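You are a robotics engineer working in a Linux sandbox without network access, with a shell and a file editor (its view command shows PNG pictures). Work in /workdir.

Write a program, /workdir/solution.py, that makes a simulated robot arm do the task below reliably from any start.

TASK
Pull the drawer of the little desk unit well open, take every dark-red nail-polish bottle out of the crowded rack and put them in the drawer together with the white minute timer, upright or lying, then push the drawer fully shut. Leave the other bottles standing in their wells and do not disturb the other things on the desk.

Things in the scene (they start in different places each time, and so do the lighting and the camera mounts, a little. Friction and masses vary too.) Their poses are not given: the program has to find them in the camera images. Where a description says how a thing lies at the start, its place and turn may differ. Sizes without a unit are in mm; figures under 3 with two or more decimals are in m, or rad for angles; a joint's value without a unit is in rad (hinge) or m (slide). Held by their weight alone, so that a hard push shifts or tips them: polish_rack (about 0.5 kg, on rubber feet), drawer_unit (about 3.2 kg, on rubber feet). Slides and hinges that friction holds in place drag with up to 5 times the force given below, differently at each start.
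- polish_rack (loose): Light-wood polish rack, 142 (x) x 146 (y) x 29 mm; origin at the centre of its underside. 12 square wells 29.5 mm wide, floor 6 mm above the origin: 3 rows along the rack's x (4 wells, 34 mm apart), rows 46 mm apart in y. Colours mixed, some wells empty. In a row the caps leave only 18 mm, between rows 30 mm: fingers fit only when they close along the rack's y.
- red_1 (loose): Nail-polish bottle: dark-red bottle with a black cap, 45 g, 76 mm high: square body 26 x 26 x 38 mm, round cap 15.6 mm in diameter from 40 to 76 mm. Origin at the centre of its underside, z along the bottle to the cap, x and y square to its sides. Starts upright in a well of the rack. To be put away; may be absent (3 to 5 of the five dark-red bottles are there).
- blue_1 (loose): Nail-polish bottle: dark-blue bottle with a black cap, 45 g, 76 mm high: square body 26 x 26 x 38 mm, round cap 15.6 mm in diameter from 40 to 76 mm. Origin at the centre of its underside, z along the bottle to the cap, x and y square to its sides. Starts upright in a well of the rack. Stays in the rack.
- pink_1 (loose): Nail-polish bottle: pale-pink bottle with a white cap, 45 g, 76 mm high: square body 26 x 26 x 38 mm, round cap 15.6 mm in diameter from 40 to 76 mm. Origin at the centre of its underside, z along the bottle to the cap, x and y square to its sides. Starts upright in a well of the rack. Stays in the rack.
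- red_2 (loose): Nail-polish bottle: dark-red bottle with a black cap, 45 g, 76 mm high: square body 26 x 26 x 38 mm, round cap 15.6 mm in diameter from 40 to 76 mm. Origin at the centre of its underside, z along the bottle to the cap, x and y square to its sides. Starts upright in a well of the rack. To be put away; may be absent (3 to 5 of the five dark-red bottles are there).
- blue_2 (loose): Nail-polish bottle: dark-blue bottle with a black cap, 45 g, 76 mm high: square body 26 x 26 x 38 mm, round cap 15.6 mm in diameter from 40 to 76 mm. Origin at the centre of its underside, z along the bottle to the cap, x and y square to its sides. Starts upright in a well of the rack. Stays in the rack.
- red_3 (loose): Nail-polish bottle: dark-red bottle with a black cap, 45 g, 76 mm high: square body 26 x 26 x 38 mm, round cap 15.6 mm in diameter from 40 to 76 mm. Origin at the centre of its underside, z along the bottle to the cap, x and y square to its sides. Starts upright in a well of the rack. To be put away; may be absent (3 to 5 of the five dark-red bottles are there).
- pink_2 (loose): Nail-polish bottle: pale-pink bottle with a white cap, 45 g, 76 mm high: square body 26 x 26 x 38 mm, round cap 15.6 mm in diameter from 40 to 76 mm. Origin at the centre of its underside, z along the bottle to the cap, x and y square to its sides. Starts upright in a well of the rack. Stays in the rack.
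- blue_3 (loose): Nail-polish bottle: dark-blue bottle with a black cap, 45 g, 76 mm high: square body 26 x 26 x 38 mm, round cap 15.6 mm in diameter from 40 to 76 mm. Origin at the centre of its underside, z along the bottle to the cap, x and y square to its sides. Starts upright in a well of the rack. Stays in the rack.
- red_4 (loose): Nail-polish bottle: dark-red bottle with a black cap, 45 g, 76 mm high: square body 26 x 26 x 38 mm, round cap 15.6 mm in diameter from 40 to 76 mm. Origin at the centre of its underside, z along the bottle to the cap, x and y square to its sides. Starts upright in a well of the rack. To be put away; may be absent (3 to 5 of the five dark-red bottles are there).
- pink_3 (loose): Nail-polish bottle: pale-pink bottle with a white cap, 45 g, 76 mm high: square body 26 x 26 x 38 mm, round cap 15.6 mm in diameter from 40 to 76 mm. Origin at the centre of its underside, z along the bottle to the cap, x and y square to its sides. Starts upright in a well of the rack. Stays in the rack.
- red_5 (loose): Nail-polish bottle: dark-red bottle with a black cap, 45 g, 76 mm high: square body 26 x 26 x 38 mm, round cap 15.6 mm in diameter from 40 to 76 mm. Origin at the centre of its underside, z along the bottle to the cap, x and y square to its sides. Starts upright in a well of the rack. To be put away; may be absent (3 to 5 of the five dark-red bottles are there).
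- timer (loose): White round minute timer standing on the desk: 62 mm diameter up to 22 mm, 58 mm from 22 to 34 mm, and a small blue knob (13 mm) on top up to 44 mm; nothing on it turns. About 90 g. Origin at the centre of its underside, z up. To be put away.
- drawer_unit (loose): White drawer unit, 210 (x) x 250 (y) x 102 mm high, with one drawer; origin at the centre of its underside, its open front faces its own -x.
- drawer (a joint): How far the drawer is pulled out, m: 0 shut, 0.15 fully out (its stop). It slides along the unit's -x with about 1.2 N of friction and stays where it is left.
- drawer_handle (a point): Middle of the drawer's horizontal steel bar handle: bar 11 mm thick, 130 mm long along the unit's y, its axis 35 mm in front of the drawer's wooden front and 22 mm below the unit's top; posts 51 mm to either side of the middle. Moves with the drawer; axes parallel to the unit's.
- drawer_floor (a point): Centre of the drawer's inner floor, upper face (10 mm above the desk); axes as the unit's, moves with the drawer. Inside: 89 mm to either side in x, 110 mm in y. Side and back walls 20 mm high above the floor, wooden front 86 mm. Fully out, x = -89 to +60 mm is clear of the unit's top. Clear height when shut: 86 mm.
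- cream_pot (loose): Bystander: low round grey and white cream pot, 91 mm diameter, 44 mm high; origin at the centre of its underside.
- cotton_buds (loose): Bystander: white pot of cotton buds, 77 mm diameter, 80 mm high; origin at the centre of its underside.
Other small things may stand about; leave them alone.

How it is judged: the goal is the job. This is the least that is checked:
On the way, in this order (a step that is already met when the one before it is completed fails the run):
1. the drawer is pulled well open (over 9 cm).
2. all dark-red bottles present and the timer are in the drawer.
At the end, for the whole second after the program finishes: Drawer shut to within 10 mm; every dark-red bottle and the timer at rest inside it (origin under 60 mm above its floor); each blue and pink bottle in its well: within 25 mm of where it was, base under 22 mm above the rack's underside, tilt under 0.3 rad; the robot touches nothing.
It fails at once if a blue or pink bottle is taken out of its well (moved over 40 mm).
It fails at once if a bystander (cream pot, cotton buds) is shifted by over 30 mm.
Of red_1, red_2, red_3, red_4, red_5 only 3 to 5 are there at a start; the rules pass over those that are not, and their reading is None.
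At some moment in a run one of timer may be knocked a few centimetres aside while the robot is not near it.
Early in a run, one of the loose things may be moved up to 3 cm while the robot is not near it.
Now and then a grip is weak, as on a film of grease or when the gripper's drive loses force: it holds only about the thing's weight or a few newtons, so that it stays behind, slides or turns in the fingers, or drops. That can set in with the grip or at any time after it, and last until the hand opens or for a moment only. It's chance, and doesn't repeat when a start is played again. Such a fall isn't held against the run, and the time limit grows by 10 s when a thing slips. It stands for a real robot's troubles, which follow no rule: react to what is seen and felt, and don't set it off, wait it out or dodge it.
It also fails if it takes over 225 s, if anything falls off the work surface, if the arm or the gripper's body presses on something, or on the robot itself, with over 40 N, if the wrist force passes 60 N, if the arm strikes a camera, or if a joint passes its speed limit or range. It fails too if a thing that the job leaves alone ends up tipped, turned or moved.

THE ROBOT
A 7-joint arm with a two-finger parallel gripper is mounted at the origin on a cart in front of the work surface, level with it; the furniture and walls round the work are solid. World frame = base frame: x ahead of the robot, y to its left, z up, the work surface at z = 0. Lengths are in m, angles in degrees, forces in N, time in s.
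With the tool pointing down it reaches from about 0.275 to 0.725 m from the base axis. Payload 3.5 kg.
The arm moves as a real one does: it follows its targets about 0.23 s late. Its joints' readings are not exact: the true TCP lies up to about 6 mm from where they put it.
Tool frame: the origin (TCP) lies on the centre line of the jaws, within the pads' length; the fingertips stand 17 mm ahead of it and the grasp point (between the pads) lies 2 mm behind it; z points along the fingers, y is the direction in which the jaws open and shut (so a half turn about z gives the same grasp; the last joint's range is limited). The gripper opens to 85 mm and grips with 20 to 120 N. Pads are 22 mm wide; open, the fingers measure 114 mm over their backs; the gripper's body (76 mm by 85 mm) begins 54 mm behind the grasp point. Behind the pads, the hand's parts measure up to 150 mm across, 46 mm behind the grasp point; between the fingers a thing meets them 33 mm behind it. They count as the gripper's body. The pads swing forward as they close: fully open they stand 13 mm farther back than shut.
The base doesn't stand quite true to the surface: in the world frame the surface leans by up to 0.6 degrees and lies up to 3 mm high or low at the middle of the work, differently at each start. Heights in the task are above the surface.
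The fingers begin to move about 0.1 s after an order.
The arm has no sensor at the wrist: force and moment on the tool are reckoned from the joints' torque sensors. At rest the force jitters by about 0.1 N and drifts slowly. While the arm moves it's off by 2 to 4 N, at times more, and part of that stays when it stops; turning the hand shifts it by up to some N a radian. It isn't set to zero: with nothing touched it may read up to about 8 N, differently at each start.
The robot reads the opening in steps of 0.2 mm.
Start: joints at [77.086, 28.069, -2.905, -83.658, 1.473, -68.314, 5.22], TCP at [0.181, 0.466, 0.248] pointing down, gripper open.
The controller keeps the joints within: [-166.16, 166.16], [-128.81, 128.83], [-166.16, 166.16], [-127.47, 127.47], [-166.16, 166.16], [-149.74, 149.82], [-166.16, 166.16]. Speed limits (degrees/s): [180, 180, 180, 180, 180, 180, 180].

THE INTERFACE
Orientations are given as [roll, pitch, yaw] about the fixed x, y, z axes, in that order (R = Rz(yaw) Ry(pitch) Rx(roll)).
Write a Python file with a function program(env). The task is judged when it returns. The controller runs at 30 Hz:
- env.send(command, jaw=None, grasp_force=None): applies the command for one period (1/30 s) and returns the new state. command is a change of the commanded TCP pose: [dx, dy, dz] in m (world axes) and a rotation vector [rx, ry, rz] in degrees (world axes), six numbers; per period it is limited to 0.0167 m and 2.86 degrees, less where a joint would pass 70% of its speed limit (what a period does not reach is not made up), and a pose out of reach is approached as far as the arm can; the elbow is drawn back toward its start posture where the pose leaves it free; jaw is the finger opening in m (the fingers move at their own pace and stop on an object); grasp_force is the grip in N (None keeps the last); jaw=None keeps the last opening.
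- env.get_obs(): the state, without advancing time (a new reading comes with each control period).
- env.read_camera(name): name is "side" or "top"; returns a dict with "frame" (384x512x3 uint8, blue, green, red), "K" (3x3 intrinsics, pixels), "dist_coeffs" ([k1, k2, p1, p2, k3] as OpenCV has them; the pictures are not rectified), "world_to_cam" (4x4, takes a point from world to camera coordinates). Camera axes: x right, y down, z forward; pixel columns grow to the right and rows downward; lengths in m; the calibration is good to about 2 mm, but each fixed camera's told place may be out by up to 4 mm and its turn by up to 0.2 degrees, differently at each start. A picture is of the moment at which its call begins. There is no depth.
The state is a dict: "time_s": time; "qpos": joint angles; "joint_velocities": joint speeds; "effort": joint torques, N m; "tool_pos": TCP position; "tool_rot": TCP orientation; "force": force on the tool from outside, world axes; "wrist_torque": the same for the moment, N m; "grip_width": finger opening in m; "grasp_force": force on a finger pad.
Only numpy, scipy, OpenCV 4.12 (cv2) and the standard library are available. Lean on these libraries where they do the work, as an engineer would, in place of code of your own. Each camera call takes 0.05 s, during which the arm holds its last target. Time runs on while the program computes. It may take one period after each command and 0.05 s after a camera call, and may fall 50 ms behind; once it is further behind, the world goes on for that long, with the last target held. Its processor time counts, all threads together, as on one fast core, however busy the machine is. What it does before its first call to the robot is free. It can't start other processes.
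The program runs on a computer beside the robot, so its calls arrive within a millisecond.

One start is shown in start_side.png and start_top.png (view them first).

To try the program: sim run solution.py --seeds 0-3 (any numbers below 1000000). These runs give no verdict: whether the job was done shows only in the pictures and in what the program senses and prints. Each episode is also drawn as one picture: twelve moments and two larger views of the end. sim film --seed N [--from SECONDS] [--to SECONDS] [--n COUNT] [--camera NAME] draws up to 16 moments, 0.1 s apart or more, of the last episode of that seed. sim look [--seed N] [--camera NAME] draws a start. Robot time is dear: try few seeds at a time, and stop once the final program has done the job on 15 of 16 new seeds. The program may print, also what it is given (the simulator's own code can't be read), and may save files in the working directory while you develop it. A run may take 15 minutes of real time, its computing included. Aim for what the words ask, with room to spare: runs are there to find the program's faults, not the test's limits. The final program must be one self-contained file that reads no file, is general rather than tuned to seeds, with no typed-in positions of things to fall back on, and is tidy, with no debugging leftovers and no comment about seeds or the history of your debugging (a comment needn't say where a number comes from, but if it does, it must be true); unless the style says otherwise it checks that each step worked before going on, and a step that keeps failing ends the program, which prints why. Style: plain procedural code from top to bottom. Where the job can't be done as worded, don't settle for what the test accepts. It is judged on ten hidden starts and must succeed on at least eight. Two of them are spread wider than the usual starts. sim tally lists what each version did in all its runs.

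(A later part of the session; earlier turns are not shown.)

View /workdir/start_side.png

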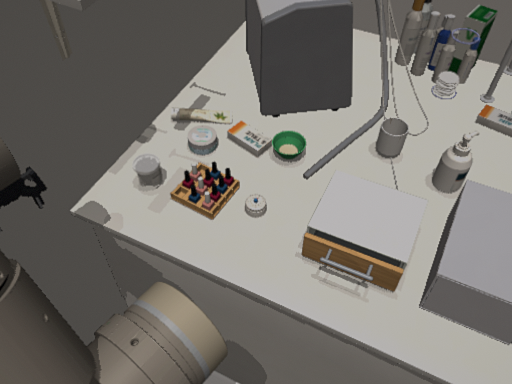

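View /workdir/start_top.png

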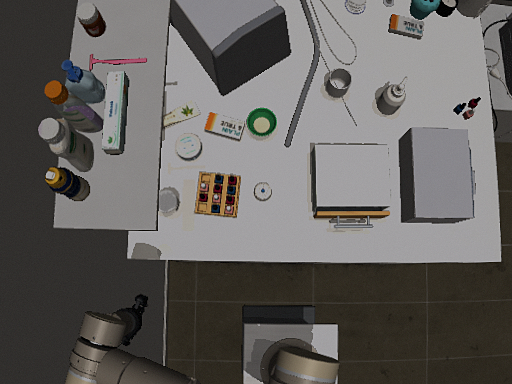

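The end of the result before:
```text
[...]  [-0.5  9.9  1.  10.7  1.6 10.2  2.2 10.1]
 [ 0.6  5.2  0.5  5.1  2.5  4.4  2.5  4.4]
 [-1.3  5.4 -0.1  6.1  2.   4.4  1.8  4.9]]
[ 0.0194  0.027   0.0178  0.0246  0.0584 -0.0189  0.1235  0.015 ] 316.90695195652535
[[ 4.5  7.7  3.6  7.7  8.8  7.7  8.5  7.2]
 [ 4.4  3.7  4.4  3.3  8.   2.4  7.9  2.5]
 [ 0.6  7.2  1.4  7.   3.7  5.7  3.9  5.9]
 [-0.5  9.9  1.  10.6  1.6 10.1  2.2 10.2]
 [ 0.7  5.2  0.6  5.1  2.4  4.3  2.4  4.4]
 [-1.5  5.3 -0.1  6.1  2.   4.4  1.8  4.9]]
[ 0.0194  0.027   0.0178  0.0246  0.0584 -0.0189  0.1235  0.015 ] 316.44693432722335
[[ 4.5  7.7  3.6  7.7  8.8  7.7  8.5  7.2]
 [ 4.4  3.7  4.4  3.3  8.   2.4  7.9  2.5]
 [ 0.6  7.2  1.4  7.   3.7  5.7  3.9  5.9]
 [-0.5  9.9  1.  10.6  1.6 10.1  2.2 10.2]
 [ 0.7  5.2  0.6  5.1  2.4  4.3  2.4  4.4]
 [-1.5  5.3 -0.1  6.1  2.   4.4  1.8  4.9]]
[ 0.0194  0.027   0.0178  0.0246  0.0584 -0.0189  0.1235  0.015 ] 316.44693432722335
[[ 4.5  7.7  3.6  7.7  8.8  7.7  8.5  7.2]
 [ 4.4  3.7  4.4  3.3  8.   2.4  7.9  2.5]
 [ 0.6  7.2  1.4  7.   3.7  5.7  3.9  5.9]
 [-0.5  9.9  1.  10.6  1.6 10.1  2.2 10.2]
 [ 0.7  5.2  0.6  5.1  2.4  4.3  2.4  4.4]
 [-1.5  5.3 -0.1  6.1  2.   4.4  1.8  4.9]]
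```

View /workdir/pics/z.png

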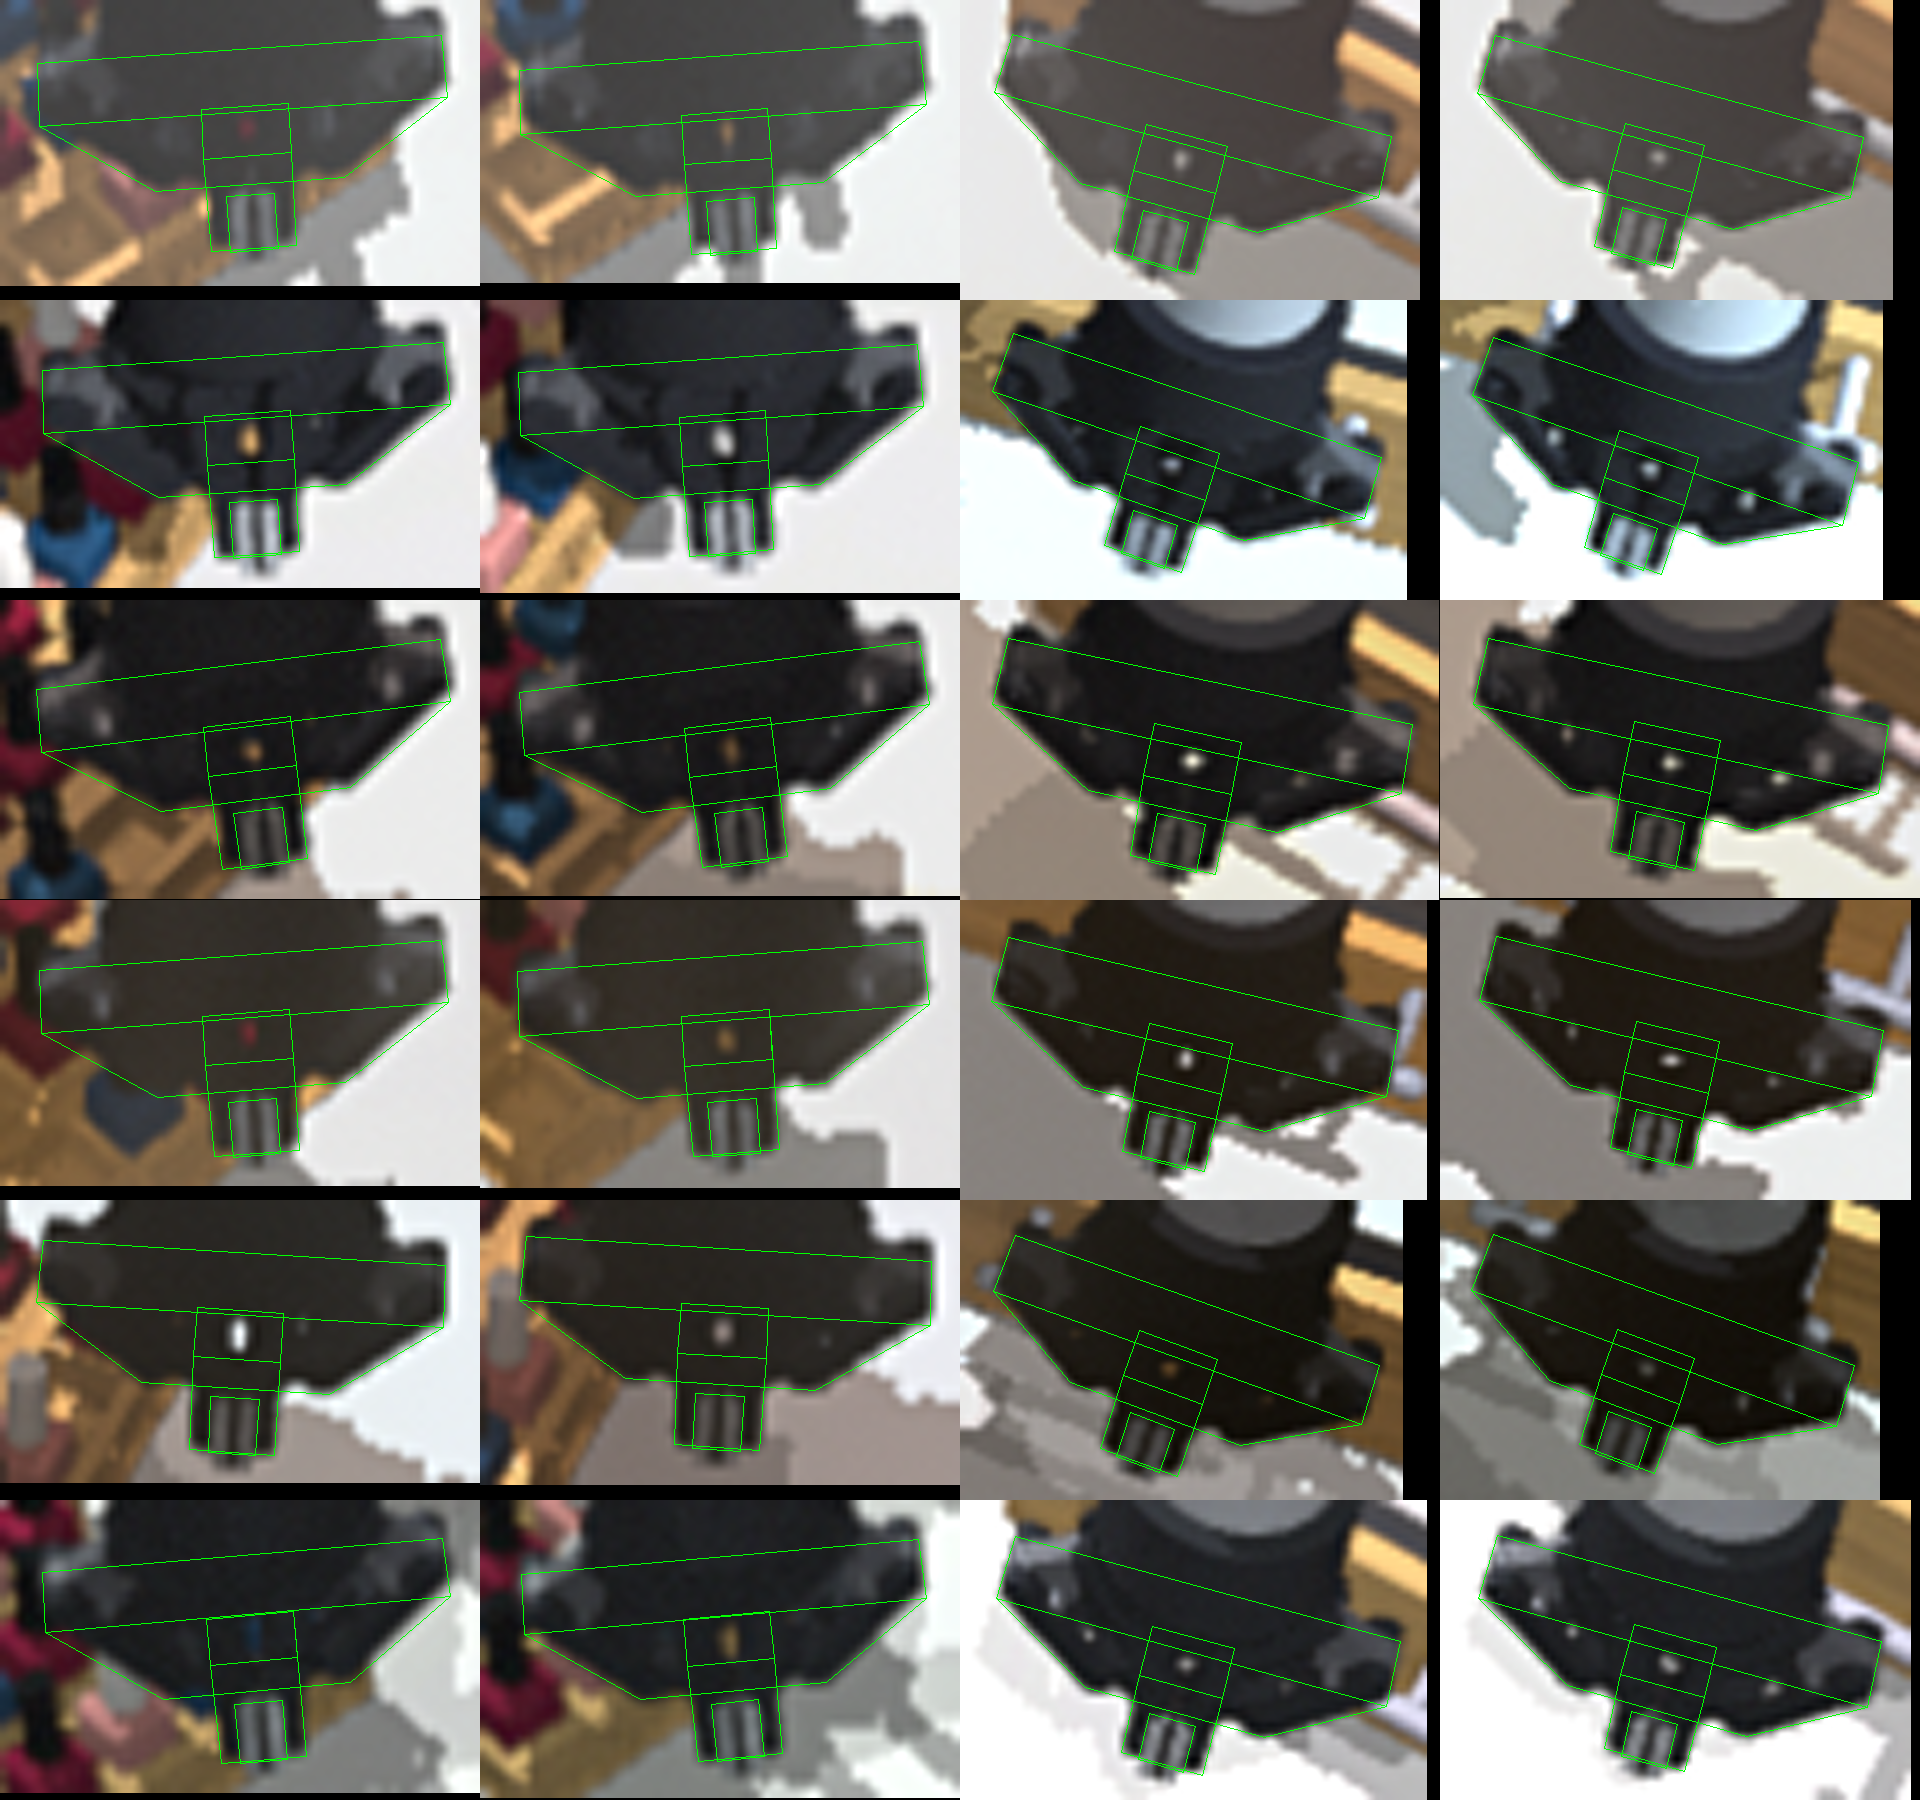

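```bash
cd /workdir; export OPENBLAS_NUM_THREADS=1; python3 - <<'E'
s=open('p1.py').read()
s=s.replace('''CAMERAS = ("top", "side")
''','''GRIP_FORCE = 40
TIP = 0.017                         # shut fingertips ahead of the TCP
LOOKOUT = (0.24, 0.29, 0.19)        # with the TCP here, the arm hides no part of the work
TRAVEL_HEIGHT = 0.15
TRIES = 4
''')
s=s.replace('''KNOB_HEIGHT = 0.041
''','''KNOB_HEIGHT = 0.041
POTS = ((0.091, 0.044), (0.077, 0.080))     # width and height of the bystanders
''')
s=s.replace('''HANDLE_X, HANDLE_HEIGHT = FRONT_X - 0.035, 0.080
''','''HANDLE_X, HANDLE_HEIGHT = FRONT_X - 0.035, 0.080
WELL_OPEN = 0.144
''')
s=s.replace('''def yaw_of(''','''def raised(matrix, height):
    return pose([0, 0, height]) @ matrix


def at_height(matrix, z):
    return raised(matrix, z - matrix[2, 3])


def yaw_of(''')
s=s.replace('''def rack_model(''','''def bottle_model():
    return [(block(BODY_WIDTH, BODY_WIDTH, 0, 0.038), "red"), (cylinder(CAP_WIDTH, 0.039, 0.076), "black")]


def timer_model():
    return [(cylinder(TIMER_WIDTH, 0, 0.034), "white"), (cylinder(0.013, 0.034, 0.044), "blue")]


def rack_model(''')
s=s.replace('''

# ---------------------------------------------------------------- pictures''','''

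def shut_hand_model():
    """The shut hand as it looks from the tool's -x side."""
    links = np.vstack([block(0.025, 0.058, -0.024, 0)[:4], block(0.025, 0.124, -0.060, 0)[:4]])
    return [(block(0.015, 0.027, 0.0145, -0.03), "base"), (links, "black"),
            (box(-0.011, -0.011, -0.007, 0.007, TIP, -0.016), "pad")]


# ---------------------------------------------------------------- pictures''')
s=s.replace('''    view["red"] = (r - g > 0.55 * r) & (r - g > 0.07) & (g - b < 0.1 * (r - g)) & (g < 0.2)
''','')
s=s.replace('''def search_rack(top):
    return search_wood(top, RACK_HEIGHT, rack_pattern, range(-90, 90, 5), "rack")


def search_drawer(top):
    return search_wood(top, 0.096, front_pattern, range(-42, 43, 3), "drawer")
''','''def search_rack(top, yaw=0.0, spread=90):
    return search_wood(top, RACK_HEIGHT, rack_pattern, yaw + np.radians(range(-spread, spread + 1, 5)), "rack")


def search_drawer(top, yaw=0.0, spread=42):
    return search_wood(top, 0.096, front_pattern, yaw + np.radians(range(-spread, spread + 1, 3)), "drawer")
''').replace("for yaw in np.radians(yaws):","for yaw in yaws:")
s=s.replace("def fit_flat(views, model, start):","def fit_flat(views, model, start, shifts=(0,)):")
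s=s.replace('''    return flat_pose(*minimise(residuals, [*start[:2, 3], yaw_of(start)], [0.0015, 0.0015, 0.015])[0])''','''    starts = [(start[0, 3] + dx, start[1, 3] + dy, yaw_of(start)) for dx in shifts for dy in shifts]
    return flat_pose(*minimise(residuals, starts, [0.0015, 0.0015, 0.015]))''')
s=s.replace('''def minimise(residuals, start, steps, rounds=10):
    """Least squares with steps coarse enough to show in a picture."""
''','''def minimise(residuals, starts, steps):
    """Least squares from the best of the starts, with steps coarse enough to show in a picture."""
    start = np.array(min(starts, key=lambda x: np.sum(residuals(x) ** 2)))

''').replace("max_nfev=rounds","max_nfev=10").replace("fit.x * steps, fit.cost","fit.x * steps")
open('p1.py','w').write(s)
E
cat > p2.py <<'E'


def read_opening(views, drawer):
    """How far the drawer is out: the unit's top begins where dark turns to white."""
    openings = np.arange(-0.006, 0.16, 0.0005)
    points = np.stack(np.meshgrid(openings - INNER_X, np.linspace(-0.1, 0.1, 25), UNIT_HEIGHT), axis=-1)[:, :, 0]
    rise = 0
    for view in views:
        whiteness = sample(view, view["image"], apply(drawer, points))[..., 0]
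        rise += np.percentile(ndimage.gaussian_filter1d(whiteness, 3, axis=1, order=1), 35, axis=0)
    return openings[np.argmax(rise)]


def find_timer(views, scene):
    """The timer's pose, from its knob: a blue spot with white round it. None if there is none."""
    ring = cv2.circle(np.zeros((13, 13), np.uint8), (6, 6), 6, 1)
    spots = []
    for view in views:
        surround = ndimage.percentile_filter(view["image"][..., 2], 25, footprint=ring)
        spot = view["blue"] * (surround > np.maximum(0.33, view["image"][..., 2] + 0.1))
        spots.append(cv2.GaussianBlur(spot, (0, 0), 1.3) - cv2.GaussianBlur(view["blue"], (0, 0), 4))
    in_reach = np.linalg.norm(PLAN, axis=2) < 0.8
    best_score, best = 0.025, None
    for height in np.arange(0, 0.11, 0.005):
        plans = [plan_view(view, spot, height + KNOB_HEIGHT) for view, spot in zip(views, spots)]
        score = (np.min(plans, axis=0) + (height <= FLOOR_HEIGHT) * 0.3 * plans[0]) * in_reach
        _, peak, _, (column, row) = cv2.minMaxLoc(score)
        if peak > best_score:
            near = np.s_[max(row - 2, 0):row + 3, max(column - 2, 0):column + 3]
            weights = np.maximum(score[near] - peak / 3, 0).ravel()
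            best_score, best = peak, pose([*np.average(PLAN[near].reshape(-1, 2), 0, weights), height])
    return best


def find_pots(views, scene):
    """Round things of the bystanders' sizes, from their rims: a list of (pose, solid)."""
    pots = []
    for width, height in POTS:
        score = rim_score(views, width, height)
        points = np.dstack([PLAN, np.full(PLAN.shape[:2], 0.02)])
        for row, column in np.argwhere((score == ndimage.maximum_filter(score, 21)) & (score > 0.35)):
            if clearance(points[row, column][None], furniture(scene)) > width / 3:
                pots.append((flat_pose(*PLAN[row, column], 0), cylinder(width, 0, height)))
    return pots


def rim_score(views, width, height):
    """For each point of the plan: how much of a level circle round it runs along edges, -1 to 1."""
    x, y = np.mgrid[-18:19, -18:19] * PLAN_STEP
    ring = np.exp(-((np.hypot(x, y) - width / 2 + 0.001) / 0.003) ** 2)
    ring = ring / ring.sum() * np.exp(2j * np.arctan2(y, x))
    score = 0
    for view in views:
        grey = plan_view(view, view["grey"], height - 0.002)
        slope = (ndimage.sobel(grey, 0) + 1j * ndimage.sobel(grey, 1)) ** 2
        slope /= abs(slope) + 0.005
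        score += cv2.filter2D(slope.real, -1, ring.real) + cv2.filter2D(slope.imag, -1, ring.imag)
    return score / len(views)


def silhouette(view, model, materials=None):
    mask = np.zeros(view["grey"].shape, np.uint8)
    for solid, material in model:
        if materials is None or material in materials:
            cv2.fillConvexPoly(mask, cv2.convexHull(np.rint(project(view, solid) * 16).astype(np.int32)), 1, shift=4)
    return cv2.dilate(mask, cv2.getStructuringElement(cv2.MORPH_CROSS, (3, 3))) > 0


def bottle_evidence(view, known):
    """Two maps, for dark red and for black: 1 where the colour is seen and the known model
    does not explain it, 0 where it does, and negative where the colour is not seen."""
    caps = [solid.mean(axis=0) for solid, material in known if material == "black"]
    glare = np.median(sample(view, view["grey"], [caps]))
    b, g, r = cv2.split(view["image"] - glare)
    red = (r - g > np.maximum(0.6 * r, 0.06)) & (g - b < 0.15 * (r - g))
    black = (view["grey"] < glare + 0.15) & (abs(r - b) < 0.06) & ~red
    missing = np.where(silhouette(view, known), -0.3, -1)
    return [np.where(seen, ~silhouette(view, known, materials), missing).astype(np.float32)
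            for seen, materials in ((red, ["red"]), (black, ["black"]))]


def bottle_pose(centre, axis, yaw):
    """A bottle's pose from its body's centre and its axis; yaw counts only when it stands."""
    axis = axis / np.linalg.norm(axis)
    if abs(axis[2]) < 0.97:
        yaw = np.arctan2(axis[1], axis[0])
    turn, _ = Rotation.align_vectors([axis, [-np.sin(yaw), np.cos(yaw), 0]], [[0, 0, 1], [0, 1, 0]], [np.inf, 1])
    return pose(centre - 0.019 * axis, turn)


def fit_bottle(views, evidence, start):
    """Refine a red bottle's pose. Returns how well it agrees with the pictures, at most 1, and the pose."""
    windows = [window_round(view, placed(start, bottle_model()), 4) for view in views]
    seen = np.vstack([np.hstack([crop(m, window) for m in maps]) for maps, window in zip(evidence, windows)])

    def moved(x):
        return bottle_pose(apply(start, [0, 0, 0.019]) + x[:3], start[:3, :3] @ [x[3], x[4], 1], yaw_of(start))

    def drawn(x):
        model = placed(moved(x), bottle_model())
        shares = np.vstack([draw(view, model, window, ["red", "black"]) for view, window in zip(views, windows)])
        return shares[:, 1::2] + shares[:, 2::2]

    def residuals(x):
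        return (drawn(x) - (seen + 1) / 2).ravel()

    x = minimise(residuals, [np.zeros(5)], [0.0015] * 3 + [0.05] * 2)
    shares = drawn(x)
    return np.sum(shares * seen) / (shares.sum() + 1), moved(x)


def search_bottle(views, evidence, yaw):
    """The best fit of a red bottle, in any attitude, to the red that the top camera cannot explain."""
    smooth = [[cv2.GaussianBlur(m, (0, 0), blur) for m, blur in zip(maps, (2.2, 1.2))] for maps in evidence]
    red = plan_view(views[0], cv2.GaussianBlur(np.maximum(evidence[0][0], 0), (0, 0), 3), 0)
    red *= np.linalg.norm(PLAN, axis=2) < 0.85
    peaks = np.argwhere((red == ndimage.maximum_filter(red, 9)) & (red > 0.08))
    axes = np.array([(np.sin(tilt) * np.cos(turn), np.sin(tilt) * np.sin(turn), np.cos(tilt))
                     for tilt in np.linspace(0, np.pi, 9)
                     for turn in np.linspace(0, 2 * np.pi, 1 + int(19 * np.sin(tilt)), endpoint=False)])
    fits = [(0, None)]
    for row, column in sorted(peaks, key=lambda peak: -red[tuple(peak)])[:3]:
        foot = np.r_[PLAN[row, column], 0]
        ray = (eye(views[0]) - foot) / eye(views[0])[2]
        centres = np.array([foot + ray * z + (dx, dy, 0) for z in np.arange(0.013, 0.125, 0.005)
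                            for dx, dy in itertools.product((-0.005, 0, 0.005), repeat=2)])
        score = 0
        for view, maps in zip(views, smooth):
            for colour, along in ((0, -0.011), (0, 0), (0, 0.011), (1, 0.03), (1, 0.048)):
                score += sample(view, maps[colour], centres[:, None] + along * axes)
        i, j = np.unravel_index(np.argmax(score), score.shape)
        fits.append(fit_bottle(views, evidence, bottle_pose(centres[i], axes[j], yaw)))
    return max(fits, key=lambda fit: fit[0])


def at_rest(bottle):
    """A bottle that seems nearly to stand or lie on the desk, drawer floor or unit does so exactly."""
    centre, axis = apply(bottle, [0, 0, 0.019]), bottle[:3, 2]
    for level_axis, height in ((np.array([0, 0, 1.0]), 0.019), (axis * (1, 1, 0), BODY_WIDTH / 2)):
        support = min((0, FLOOR_HEIGHT, UNIT_HEIGHT), key=lambda z: abs(z + height - centre[2]))
        if level_axis @ axis > 0.95 and abs(support + height - centre[2]) < 0.009:
            return bottle_pose(np.r_[centre[:2], support + height], level_axis, yaw_of(bottle))
    return bottle


def find_loose_bottles(views, scene, expected):
    """The red bottles that are out of the rack: where they are expected, or else wherever they fell."""
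    known = placed(scene["rack"], rack_model(scene["wells"])[1:]) + placed(scene["drawer"], front_model())
    count = scene["reds"] - scene["wells"].count("red")
    found = []
    for start in expected + [None] * count:
        if len(found) >= count:
            break
        evidence = [bottle_evidence(view, known) for view in views]
        if start is None:
            agreement, bottle = search_bottle(views, evidence, yaw_of(scene["drawer"]))
        else:
            agreement, bottle = fit_bottle(views, evidence, start)
        if agreement > (0.2 if start is None else 0.35):
            found.append(at_rest(bottle))
            known += placed(bottle, bottle_model())
    return found


def first_survey(env):
    """Find rack and drawer in each camera, and the correction that makes the top one agree with the side one."""
    top, side = take_view(env, "top"), take_view(env, "side")
    rack = search_rack(top)
    rack = fit_flat([top], rack_model(read_wells(top, rack)), rack)
    wells = read_wells(top, rack)
    if "red" not in wells:
        raise RuntimeError("cannot see a dark-red bottle in the rack")
    drawer = fit_flat([top], front_model(), search_drawer(top))
    by_top, by_side = [], []
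    for start, model, middle in ((rack, rack_model(wells), [0, 0, 0]), (drawer, front_model(), [FRONT_X, 0, 0])):
        rough = fit_flat([side], model, start, np.linspace(-0.012, 0.012, 7))
        by_side.append(apply(fit_flat([side], model, rough), middle)[:2])
        by_top.append(apply(start, middle)[:2])
    correction = np.eye(4)
    correction[:2, [0, 1, 3]], _ = cv2.estimateAffinePartial2D(np.array(by_side), np.array(by_top))
    scene = {"correction": correction, "rack": rack, "drawer": drawer, "wells": wells, "reds": wells.count("red"),
             "loose": []}
    survey(env, scene)
    return scene


def survey(env, scene):
    """Bring the scene up to date. The arm must be out of the way."""
    views = scene["views"] = [take_view(env, "top", scene["correction"]), take_view(env, "side")]
    top = views[0]
    scene["drawer"] = fit_flat(views, front_model(), search_drawer(top, yaw_of(scene["drawer"]), 15))
    scene["opening"] = read_opening(views, scene["drawer"])
    rack = search_rack(top, yaw_of(scene["rack"]), 25)
    for _ in range(2):
        rack = scene["rack"] = fit_flat(views, rack_model(scene["wells"]), rack)
        scene["wells"] = [before if before in ("blue", "pink") else "red" if now == "red" else "empty"
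                          for before, now in zip(scene["wells"], read_wells(top, rack))]
    scene["loose"] = find_loose_bottles(views, scene, scene["loose"])
    scene["timer"] = find_timer(views, scene)
    scene["pots"] = find_pots(views, scene)


def is_stowed(scene, thing, model):
    corners = local(scene["drawer"], np.vstack([solid for solid, _ in placed(thing, model)]))
    return np.all(abs(corners) < (INNER_X + 0.006, INNER_Y + 0.005, 0.094))


# ---------------------------------------------------------------- planning

def furniture(scene):
    """Rack, drawer and unit as a list of (pose, solid)."""
    edge = scene["opening"] - INNER_X
    solids = [solid for solid, _ in front_model()] + [
        box(edge, edge + 0.21, -0.125, 0.125, 0, UNIT_HEIGHT),
        box(-INNER_X, INNER_X, INNER_Y, INNER_Y + 0.006, 0, 0.03),
        box(-INNER_X, INNER_X, -INNER_Y - 0.006, -INNER_Y, 0, 0.03)]
    return ([(scene["drawer"], solid) for solid in solids]
            + [(scene["rack"], solid) for solid, material in rack_model(scene["wells"]) if material != "well"])


def obstacles(scene, but=None):
    """All that the hand must keep clear of, but for the thing with the given pose."""
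    wells = ["empty" if but is not None and np.allclose(apply(scene["rack"], well), but[:3, 3]) else colour
             for well, colour in zip(WELLS, scene["wells"])]
    things = [(bottle, bottle_model()) for bottle in scene["loose"]] + [(scene["timer"], timer_model())]
    return (furniture({**scene, "wells": wells}) + scene["pots"]
            + [(thing, solid) for thing, model in things if thing is not None and thing is not but
               for solid, _ in model])


def clearance(points, solids, enough=0.05):
    """The least distance, negative inside, from each set of points (..., n, 3) to the solids."""
    least = np.full(points.shape[:-2], enough)
    middles = points.mean(axis=-2)
    reach = np.linalg.norm(points - middles[..., None, :], axis=-1).max() + enough
    for matrix, solid in solids:
        near = distance_to(matrix, solid, middles) < reach
        least[near] = np.minimum(least[near], distance_to(matrix, solid, points[near]).min(axis=-1))
    return least


def distance_to(matrix, solid, points):
    half = np.ptp(solid, axis=0) / 2
    x, y, z = np.moveaxis(abs(local(matrix, points) - solid.mean(axis=0)), -1, 0)
    if len(solid) > 8:      # a cylinder
        x, y = np.hypot(x, y), 0
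    x, y, z = x - half[0], y - half[1], z - half[2]
    outside = np.sqrt(np.maximum(x, 0) ** 2 + np.maximum(y, 0) ** 2 + np.maximum(z, 0) ** 2)
    return outside + np.minimum(np.maximum(np.maximum(x, y), z), 0)


def tip_length(opening):
    """How far the fingertips stand ahead of the TCP: they swing back as they open."""
    return TIP - np.interp(opening, [0, 0.03, 0.045, 0.062, 0.085], [0, 0.0015, 0.0035, 0.007, 0.013])


def hand_points(opening):
    """Points on the outside of the fingers and of the gripper's body, in the tool frame."""
    tip, inner = tip_length(opening), opening / 2
    knuckle = 0.064 + 0.13 * opening
    profile = [(0.011, inner, tip), (0.011, inner + 0.007, tip), (0.008, inner + 0.0145, tip),
               (0.009, inner + 0.0145, tip - 0.02), (0.018, inner, tip - 0.042),
               *np.linspace((0.014, inner + 0.029, tip - 0.04), (0.016, knuckle, -0.052), 3)]
    fingers = [(x * i, y * j, z) for x, y, z in profile for i in (-1, 0, 1) for j in (-1, 1)]
    return np.vstack([fingers, cylinder(0.08, -0.056, -0.09) * (1, 1.08, 1)])


def load_points(thing, model, grasp):
    """Points on the outside of a held thing, in the tool frame."""
    corners = [local(grasp, solid) for solid, _ in placed(thing, model)]
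    return np.vstack(corners + [(corners[0] + np.roll(corners[0], 1, axis=0)) / 2])


def sweep(poses, points):
    return np.array([apply(matrix, points) for matrix in poses])


def grasp_pose(position, yaw):
    """The tool from above, at the half turn that suits the last joint, leaning out if it could not reach otherwise."""
    tool = tool_pose(position, (yaw + np.radians(75)) % np.pi - np.radians(75))
    radius = np.hypot(*position[:2])
    lean = np.clip((radius - 0.69) / 0.344, 0, 0.5)
    tool[:3, :3] = Rotation.from_rotvec(lean / radius * np.cross(position, [0, 0, 1])).as_matrix() @ tool[:3, :3]
    return tool


def timer_grips(timer):
    """Ways to take hold: (TCP position, yaw, width of the thing, opening on the way in, merit)."""
    return [(timer[:3, 3] + (0, 0, 0.017), yaw, TIMER_WIDTH, 0.085, -0.002 * abs(yaw))
            for yaw in np.radians(range(-90, 90, 10))]


def well_grips(bottle):
    return [(apply(bottle, [0, 0, 0.064]), yaw_of(bottle), CAP_WIDTH, 0.032, 0)]


def loose_grips(bottle):
    axis = bottle[:3, 2]
    heading = np.arctan2(axis[1], axis[0])
    if axis[2] > 0.95:
        return [(apply(bottle, [0, 0, 0.064]), yaw, CAP_WIDTH, 0.034, -0.002 * abs(yaw))
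                for yaw in np.radians(range(-90, 90, 15))]
    holds = [(along, heading, BODY_WIDTH, opening, 0.1 * opening - 0.2 * abs(along - 0.022))
             for along in (0.01, 0.022, 0.03) for opening in (0.036, 0.046)]
    holds += [(along, heading, CAP_WIDTH, 0.028, -0.003) for along in (0.054, 0.064)]
    if abs(axis[2]) < 0.3:
        holds.append((0.038, heading + np.pi / 2, 0.076, 0.085, -0.004))
    return [(apply(bottle, [0, 0, along]) + (0, 0, tip_length(width) - depth), yaw, width, opening, merit + 0.4 * depth)
            for along, yaw, width, opening, merit in holds for depth in (0.009, 0.003)]


def choose_grip(grips, solids, blocked):
    """The grip with the most room, avoiding those that were blocked before: (pose, width, opening)."""
    choices = []
    for position, yaw, width, opening, merit in grips:
        grasp = grasp_pose(position, yaw)
        way_in = sweep([raised(grasp, z) for z in (0, 0.015, 0.03)], hand_points(opening))
        merit += clearance(way_in, solids, 0.015 if width == TIMER_WIDTH else 0.006).min()
        merit -= 0.015 * sum(np.allclose(difference(grasp, other), 0, atol=[0.007] * 3 + [25] * 3) for other in blocked)
        choices.append((merit, grasp, width, opening))
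    return max(choices, key=lambda choice: choice[0])[1:]


def choose_place(scene, grasp, load, opening, solids):
    """The tool pose that sets the load on a free part of the drawer's floor, filled from the right."""
    drawer = scene["drawer"]
    height = FLOOR_HEIGHT + grasp[2, 3] - apply(grasp, load)[:, 2].min()
    points = np.vstack([load, hand_points(opening)])
    spots = np.mgrid[-0.066:0.043:0.006, -0.048:0.091:0.006, height:1].reshape(3, -1).T
    choices = []
    for turn in (0, np.copysign(np.pi / 2, yaw_of(grasp))):
        tool = flat_pose(0, 0, yaw_of(drawer) + turn - yaw_of(grasp)) @ pose(-grasp[:3, 3]) @ grasp
        room = clearance(apply(drawer, spots)[:, None] + apply(tool, points), solids, 0.014)
        merit = room - 0.01 * spots[:, 1] - 0.002 * abs(spots[:, 0] + 0.018)
        best = np.argmax(merit)
        choices.append((room[best], pose(apply(drawer, spots[best])) @ tool))
        if room[best] > 0.005:
            break
    return max(choices, key=lambda choice: choice[0])[1]


def choose_route(scene, grasp, place, load, width, solids):
    """Level waypoints from above the grasp to above the place, as low as is clear."""
    points = np.vstack([load, hand_points(width)])
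    hang = place[2, 3] - FLOOR_HEIGHT
    gates = [[]] + [[pose(apply(scene["drawer"], [-0.018, y, 0]) - place[:3, 3]) @ place] for y in (0.17, 0.2, 0.23)]
    for underside in (0.045, 0.06, 0.096, 0.116):
        height = max(underside + hang, grasp[2, 3] + 0.02)
        for gate in gates:
            route = [at_height(waypoint, height) for waypoint in [grasp, *gate, place]]
            path = [p for a, b in zip(route, route[1:]) for p in between(a, b, np.linspace(0, 1, 30))]
            if clearance(sweep(path, points), solids, 0.015).min() > 0.012:
                return route
    return [at_height(grasp, height), at_height(place, height)]


def choose_bare_spot(scene, near):
    """A tool pose that sets the shut fingertips on bare desk near a point, broadside to the side camera."""
    top, side = scene["views"]
    darkest = cv2.erode(plan_view(top, top["image"][..., 0], 0), np.ones((19, 19)))[::4, ::4].ravel()
    spots = PLAN[::4, ::4].reshape(-1, 2)
    merit = 0.5 * np.minimum(darkest, 0.75) - np.linalg.norm(spots - near[:2], axis=1)
    best = np.argsort(-merit)[:400]
    tools = [tool_pose([*spot, TIP], np.arctan2(*(spot - eye(side)[:2])[::-1])) for spot in spots[best]]
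    room = clearance(sweep(tools, hand_points(0)), obstacles(scene), 0.04)
    return tools[np.argmax(merit[best] + 8 * room)]
E
cat > p4.py <<'E'


# ---------------------------------------------------------------- the job

def rise(arm):
    """Straight up to the travel height."""
    here = arm["told"].copy()
    here[:3, 3] -= to_arm(arm, here)[:3, 3] - here[:3, 3]
    move(arm, at_height(here, max(here[2, 3], TRAVEL_HEIGHT)), 0.25)


def look(arm, scene):
    rise(arm)
    move(arm, tool_pose(LOOKOUT, np.radians(20)))
    settle(arm)
    survey(arm["env"], scene)


def see_hand(env, tool):
    """How far, in x and y, the side camera sees the shut hand from the given pose."""
    side = take_view(env, "side")
    window = window_round(side, placed(tool, [(block(0.022, 0.05, -0.01, TIP), "")]), 5)
    grey = side["grey"] - np.percentile(sample(side, side["grey"], [apply(tool, block(0.02, 0.05, -0.04, -0.055))]), 40)
    background = crop(np.clip(grey / np.maximum(cv2.dilate(grey, np.ones((5, 5))), 0.18), 0, 1), window).ravel()

    def residuals(shift):
        shares = draw(side, placed(pose([*shift, 0]) @ tool, shut_hand_model()), window, ["pad", "black", "base"])
        pad, error = shares[:, 1] + shares[:, 2], background - shares[:, 0]
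        return error - pad * np.clip(pad @ error / (pad @ pad + 1e-6), 0, 1)

    return minimise(residuals, itertools.product(np.linspace(-0.015, 0.015, 7), repeat=2), [0.001, 0.001])


def calibrate(arm, scene, near):
    """Measure the offset from desk to arm coordinates near a point: z by touch, x and y by sight."""
    env = arm["env"]
    spot = choose_bare_spot(scene, near)
    set_jaw(arm, 0)
    move(arm, at_height(spot, TRAVEL_HEIGHT))
    for _ in range(TRIES):
        move(arm, raised(spot, 0.014), 0.2)
        settle(arm)
        touch = creep(arm, raised(spot, -0.015), 0.01, 7)
        if touch is None:
            continue
        shifts = []
        for height in (0.02, 0.04):
            move(arm, raised(spot, height))
            shifts.append(see_hand(env, raised(measured_pose(wait(arm, 0.5)), TIP - touch[2])))
        if np.linalg.norm(shifts[0] - shifts[1]) < 0.003:
            arm["offsets"].append((spot[:2, 3], np.r_[-np.mean(shifts, axis=0), touch[2] - TIP]))
            rise(arm)
            return
    raise RuntimeError("cannot match the fingertips to the desk")


def slide_drawer(arm, scene, opening):
    """Straddle the handle loosely, so as not to wrench the unit, and slide the drawer to that opening."""
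    drawer, gap = scene["drawer"], 0.026
    travel = scene["opening"] - opening
    sign = np.sign(travel)
    end = travel + sign * (gap - 0.011) / 2

    def along(x):
        return tool_pose(apply(drawer, [HANDLE_X + x, 0, HANDLE_HEIGHT + 0.004]), yaw_of(drawer) + np.pi / 2)

    set_jaw(arm, gap)
    move(arm, at_height(along(0), TRAVEL_HEIGHT))
    move(arm, raised(along(0), 0.034))
    settle(arm)
    if creep(arm, along(0), 0.025, 9) is not None:
        print("The fingers met something beside the handle.")
        return
    stop = creep(arm, along(end - sign * 0.012), 0.04, 16)
    if stop is None:
        stop = creep(arm, along(end + (0.004 if opening == 0 else 0)), 0.007, 7)
    if stop is not None:
        end = local(to_arm(arm, drawer), stop)[0] - HANDLE_X
    move(arm, along(end - sign * (gap - 0.011) / 2))
    wait(arm, 0.25)


def set_drawer(arm, scene, opening, tolerance):
    for _ in range(TRIES):
        slide_drawer(arm, scene, opening)
        look(arm, scene)
        if abs(scene["opening"] - opening) < tolerance:
            return
    raise RuntimeError(f"the drawer stays {scene['opening'] * 1000:.0f} mm open instead of {opening * 1000:.0f} mm")


def stow(arm, scene, name, thing, model, grips):
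    """Take one thing to the drawer. Returns the pose in which it was set down, or None."""
    env = arm["env"]
    solids = obstacles(scene, but=thing)
    grasp, width, opening = choose_grip(grips, solids, arm["blocked"])
    load = load_points(thing, model, grasp)
    place = choose_place(scene, grasp, load, width + 0.014, solids)
    route = choose_route(scene, grasp, place, load, width, solids)

    set_jaw(arm, opening)
    move(arm, at_height(grasp, max(TRAVEL_HEIGHT, grasp[2, 3] + 0.06)))
    move(arm, raised(grasp, free_height(grasp, hand_points(opening), solids)), 0.25)
    settle(arm)
    if creep(arm, grasp, 0.025, 8) is not None:
        print(f"The way down to the {name} is blocked.")
        arm["blocked"].append(grasp)
        return None
    set_jaw(arm, 0)
    held = wait(arm, 0.7)["grip_width"]
    if held < 0.6 * width:
        print(f"Missed the {name}.")
        set_jaw(arm, opening)
        wait(arm, 0.6)
        return None

    hover = raised(place, 0.025)
    for waypoint in route + [hover]:
        move(arm, waypoint, 0.25)
        if env.get_obs()["grip_width"] < 0.008:
            print(f"The {name} slipped out of the fingers.")
            return None
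    settle(arm)
    creep(arm, raised(place, -0.001), 0.016, 6)
    set_jaw(arm, held + 0.014)
    wait(arm, 0.5)
    return place @ np.linalg.inv(grasp) @ thing


def free_height(grasp, points, solids):
    """How far above the grasp the hand must begin to feel its way."""
    heights = np.arange(0.034, 0.1, 0.006)
    tight = clearance(sweep([raised(grasp, height) for height in heights], points), solids, 0.01) < 0.005
    return heights[tight].max() + 0.006 if tight.any() else heights[0]


def next_job(scene):
    """The next thing to put away, as (name, pose, model, grips), or None."""
    timer = scene["timer"]
    if timer is not None and not is_stowed(scene, timer, timer_model()):
        return "timer", timer, timer_model(), timer_grips(timer)
    for bottle in scene["loose"]:
        if not is_stowed(scene, bottle, bottle_model()):
            return "fallen bottle", bottle, bottle_model(), loose_grips(bottle)
    if "red" in scene["wells"]:
        bottle = scene["rack"] @ pose(WELLS[scene["wells"].index("red")])
        return "bottle", bottle, bottle_model(), well_grips(bottle)
    return None


def count_left(scene):
    """How many things are not seen in the drawer."""
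    stowed = sum(is_stowed(scene, bottle, bottle_model()) for bottle in scene["loose"])
    stowed += scene["timer"] is not None and is_stowed(scene, scene["timer"], timer_model())
    return scene["reds"] + 1 - stowed


def fill_drawer(arm, scene):
    fewest, failures = count_left(scene), 0
    while count_left(scene):
        if scene["opening"] < WELL_OPEN - 0.015:
            set_drawer(arm, scene, WELL_OPEN, 0.01)
        job = next_job(scene)
        if job is not None:
            set_down = stow(arm, scene, *job)
            if set_down is not None and job[0] != "timer":
                scene["loose"].append(set_down)
        look(arm, scene)
        failures = 0 if count_left(scene) < fewest else failures + 1
        fewest = min(fewest, count_left(scene))
        if failures > TRIES:
            raise RuntimeError(f"cannot put the {job[0]} away" if job else "cannot find all the things")


def program(env):
    arm = {"env": env, "told": measured_pose(env.get_obs()), "offsets": [], "blocked": []}
    try:
        move(arm, tool_pose(LOOKOUT, np.radians(20)))
        settle(arm)
        scene = first_survey(env)
        calibrate(arm, scene, apply(scene["drawer"], [HANDLE_X - 0.06, 0, 0]))
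        calibrate(arm, scene, scene["rack"][:3, 3] + (-0.02, -0.04, 0))
        look(arm, scene)
        set_drawer(arm, scene, WELL_OPEN, 0.01)
        fill_drawer(arm, scene)
        set_drawer(arm, scene, 0, 0.004)
        print(f"Done: {scene['reds']} bottles and the timer are in the shut drawer.")
    except RuntimeError as reason:
        print(f"Stopped: {reason}.")
E
cat p1.py p2.py p3.py p4.py > solution.py; rm p?.py; sed -i 's/from p1 import/from solution import/' t1.py
cat > t5.py <<'E'
from t1 import *
ims=[]
for s in range(24):
    e=env_for(s);t0=time.process_time();sc=first_survey(e);t1=time.process_time();survey(e,sc);t2=time.process_time()
    V=sc['views'];C=sc['correction']
    sp=[choose_bare_spot(sc,apply(sc["drawer"], [HANDLE_X - 0.06, 0, 0])),choose_bare_spot(sc,sc["rack"][:3, 3] + (-0.02, -0.04, 0))];t3=time.process_time()
    print(s,(C[0,:2]-[1,0]).round(4),'open',[round(1e3*float(read_opening(v,sc['drawer'])),1) for v in (V,V[:1],V[1:])],'timer',None if sc['timer'] is None else sc['timer'][:3,3].round(4),len(sc['pots']),np.diff([t0,t1,t2,t3]).round(2))
    im=cv2.resize(np.clip(V[0]['image']*220,0,255).astype(np.uint8),None,fx=1.5,fy=1.5)
    g=choose_grip(timer_grips(sc['timer']),obstacles(sc,sc['timer']),[])[0]
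    for T,so in obstacles(sc)+[(t,hand_points(0)[:48]) for t in sp]+[(g,hand_points(.085)[:18])]:
        cv2.polylines(im,[cv2.convexHull((project(V[0],apply(T,so))*1.5+.25).round().astype(np.int32))],True,(0,200,0))
    ims.append(im[140:420,200:660])
cv2.imwrite('pics/z.png',np.vstack([np.hstack(ims[i:i+4]) for i in range(0,24,4)]))
E
python3 t5.py
```

View /workdir/pics/z.png

```text
0 [ 0.0003 -0.005 ] open [10.5, 11.0, 10.0] timer [0.6727 0.1849 0.    ] 7 [1.19 0.56 0.04]
1 [ 0.0007 -0.0038] open [14.0, 14.0, 14.0] timer [0.6957 0.0631 0.    ] 5 [1.05 0.52 0.04]
2 [-0.0024 -0.0039] open [4.5, 4.5, 4.0] timer [0.6387 0.0149 0.    ] 7 [1.16 0.71 0.04]
3 [-0.002 -0.004] open [5.0, 5.5, 4.0] timer [0.5764 0.1712 0.    ] 6 [1.14 0.53 0.04]
4 [-0.0057  0.001 ] open [3.0, 3.5, 2.5] timer [0.6368 0.1767 0.    ] 6 [1.26 0.58 0.04]
5 [-0.0116 -0.0063] open [19.5, 19.5, 19.0] timer [0.693  0.1236 0.    ] 7 [1.11 0.58 0.04]
6 [-0.0064 -0.0089] open [12.0, 12.5, 11.5] timer [0.6936 0.0857 0.    ] 6 [1.07 0.51 0.04]
7 [-0.0065 -0.0066] open [3.5, 4.0, 3.5] timer [0.6914 0.0906 0.    ] 7 [1.19 0.59 0.04]
8 [-0.0005 -0.0001] open [7.5, 8.0, 7.5] timer [0.6596 0.036  0.005 ] 5 [1.1  0.6  0.04]
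9 [-0.0013 -0.0011] open [17.0, 17.0, 16.5] timer [0.6928 0.161  0.    ] 6 [1.05 0.61 0.04]
10 [-0.0073 -0.0041] open [14.5, 16.5, 13.5] timer [0.607  0.1394 0.    ] 6 [1.1  0.49 0.04]
11 [-0.0038  0.0031] open [10.5, 11.0, 10.5] timer [0.7148 0.0515 0.    ] 6 [1.01 0.5  0.04]
12 [-0.0008  0.006 ] open [19.0, 19.0, 19.0] timer [0.6679 0.2379 0.    ] 5 [1.06 0.53 0.04]
13 [-0.0025 -0.0053] open [7.5, 8.0, 7.5] timer [0.6868 0.1848 0.    ] 6 [1.03 0.57 0.04]
14 [-0.0019 -0.0019] open [11.0, 12.0, 10.5] timer [0.6523 0.1572 0.    ] 6 [1.06 0.53 0.04]
15 [-0.0024 -0.009 ] open [4.5, 5.0, 4.0] timer [0.6748 0.0227 0.    ] 6 [1.08 0.52 0.04]
16 [-0.0018  0.0005] open [2.5, 2.5, 2.0] timer [0.707  0.0633 0.    ] 7 [1.01 0.5  0.04]
17 [-0.0059 -0.0015] open [13.5, 14.0, 12.5] timer [0.6589 0.2146 0.    ] 5 [0.97 0.5  0.04]
18 [-0.0081 -0.0018] open [15.0, 16.5, 13.5] timer [0.6388 0.2799 0.    ] 7 [1.11 0.51 0.04]
19 [-0.0044 -0.0038] open [8.0, 8.5, 7.0] timer [0.5509 0.0862 0.    ] 6 [1.07 0.54 0.04]
20 [0.0026 0.0049] open [7.0, 8.5, 6.0] timer [0.6541 0.1212 0.    ] 6 [1.08 0.62 0.04]
21 [ 0.0079 -0.0013] open [18.5, 18.5, 18.5] timer [0.6833 0.1971 0.    ] 6 [1.09 0.55 0.04]
22 [-0.     0.001] open [15.0, 15.0, 14.5] timer [0.6858 0.0993 0.    ] 6 [1.02 0.52 0.04]
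23 [-0.0016  0.0059] open [11.5, 12.0, 10.5] timer [0.631  0.0535 0.    ] 7 [1.02 0.62 0.04]
```

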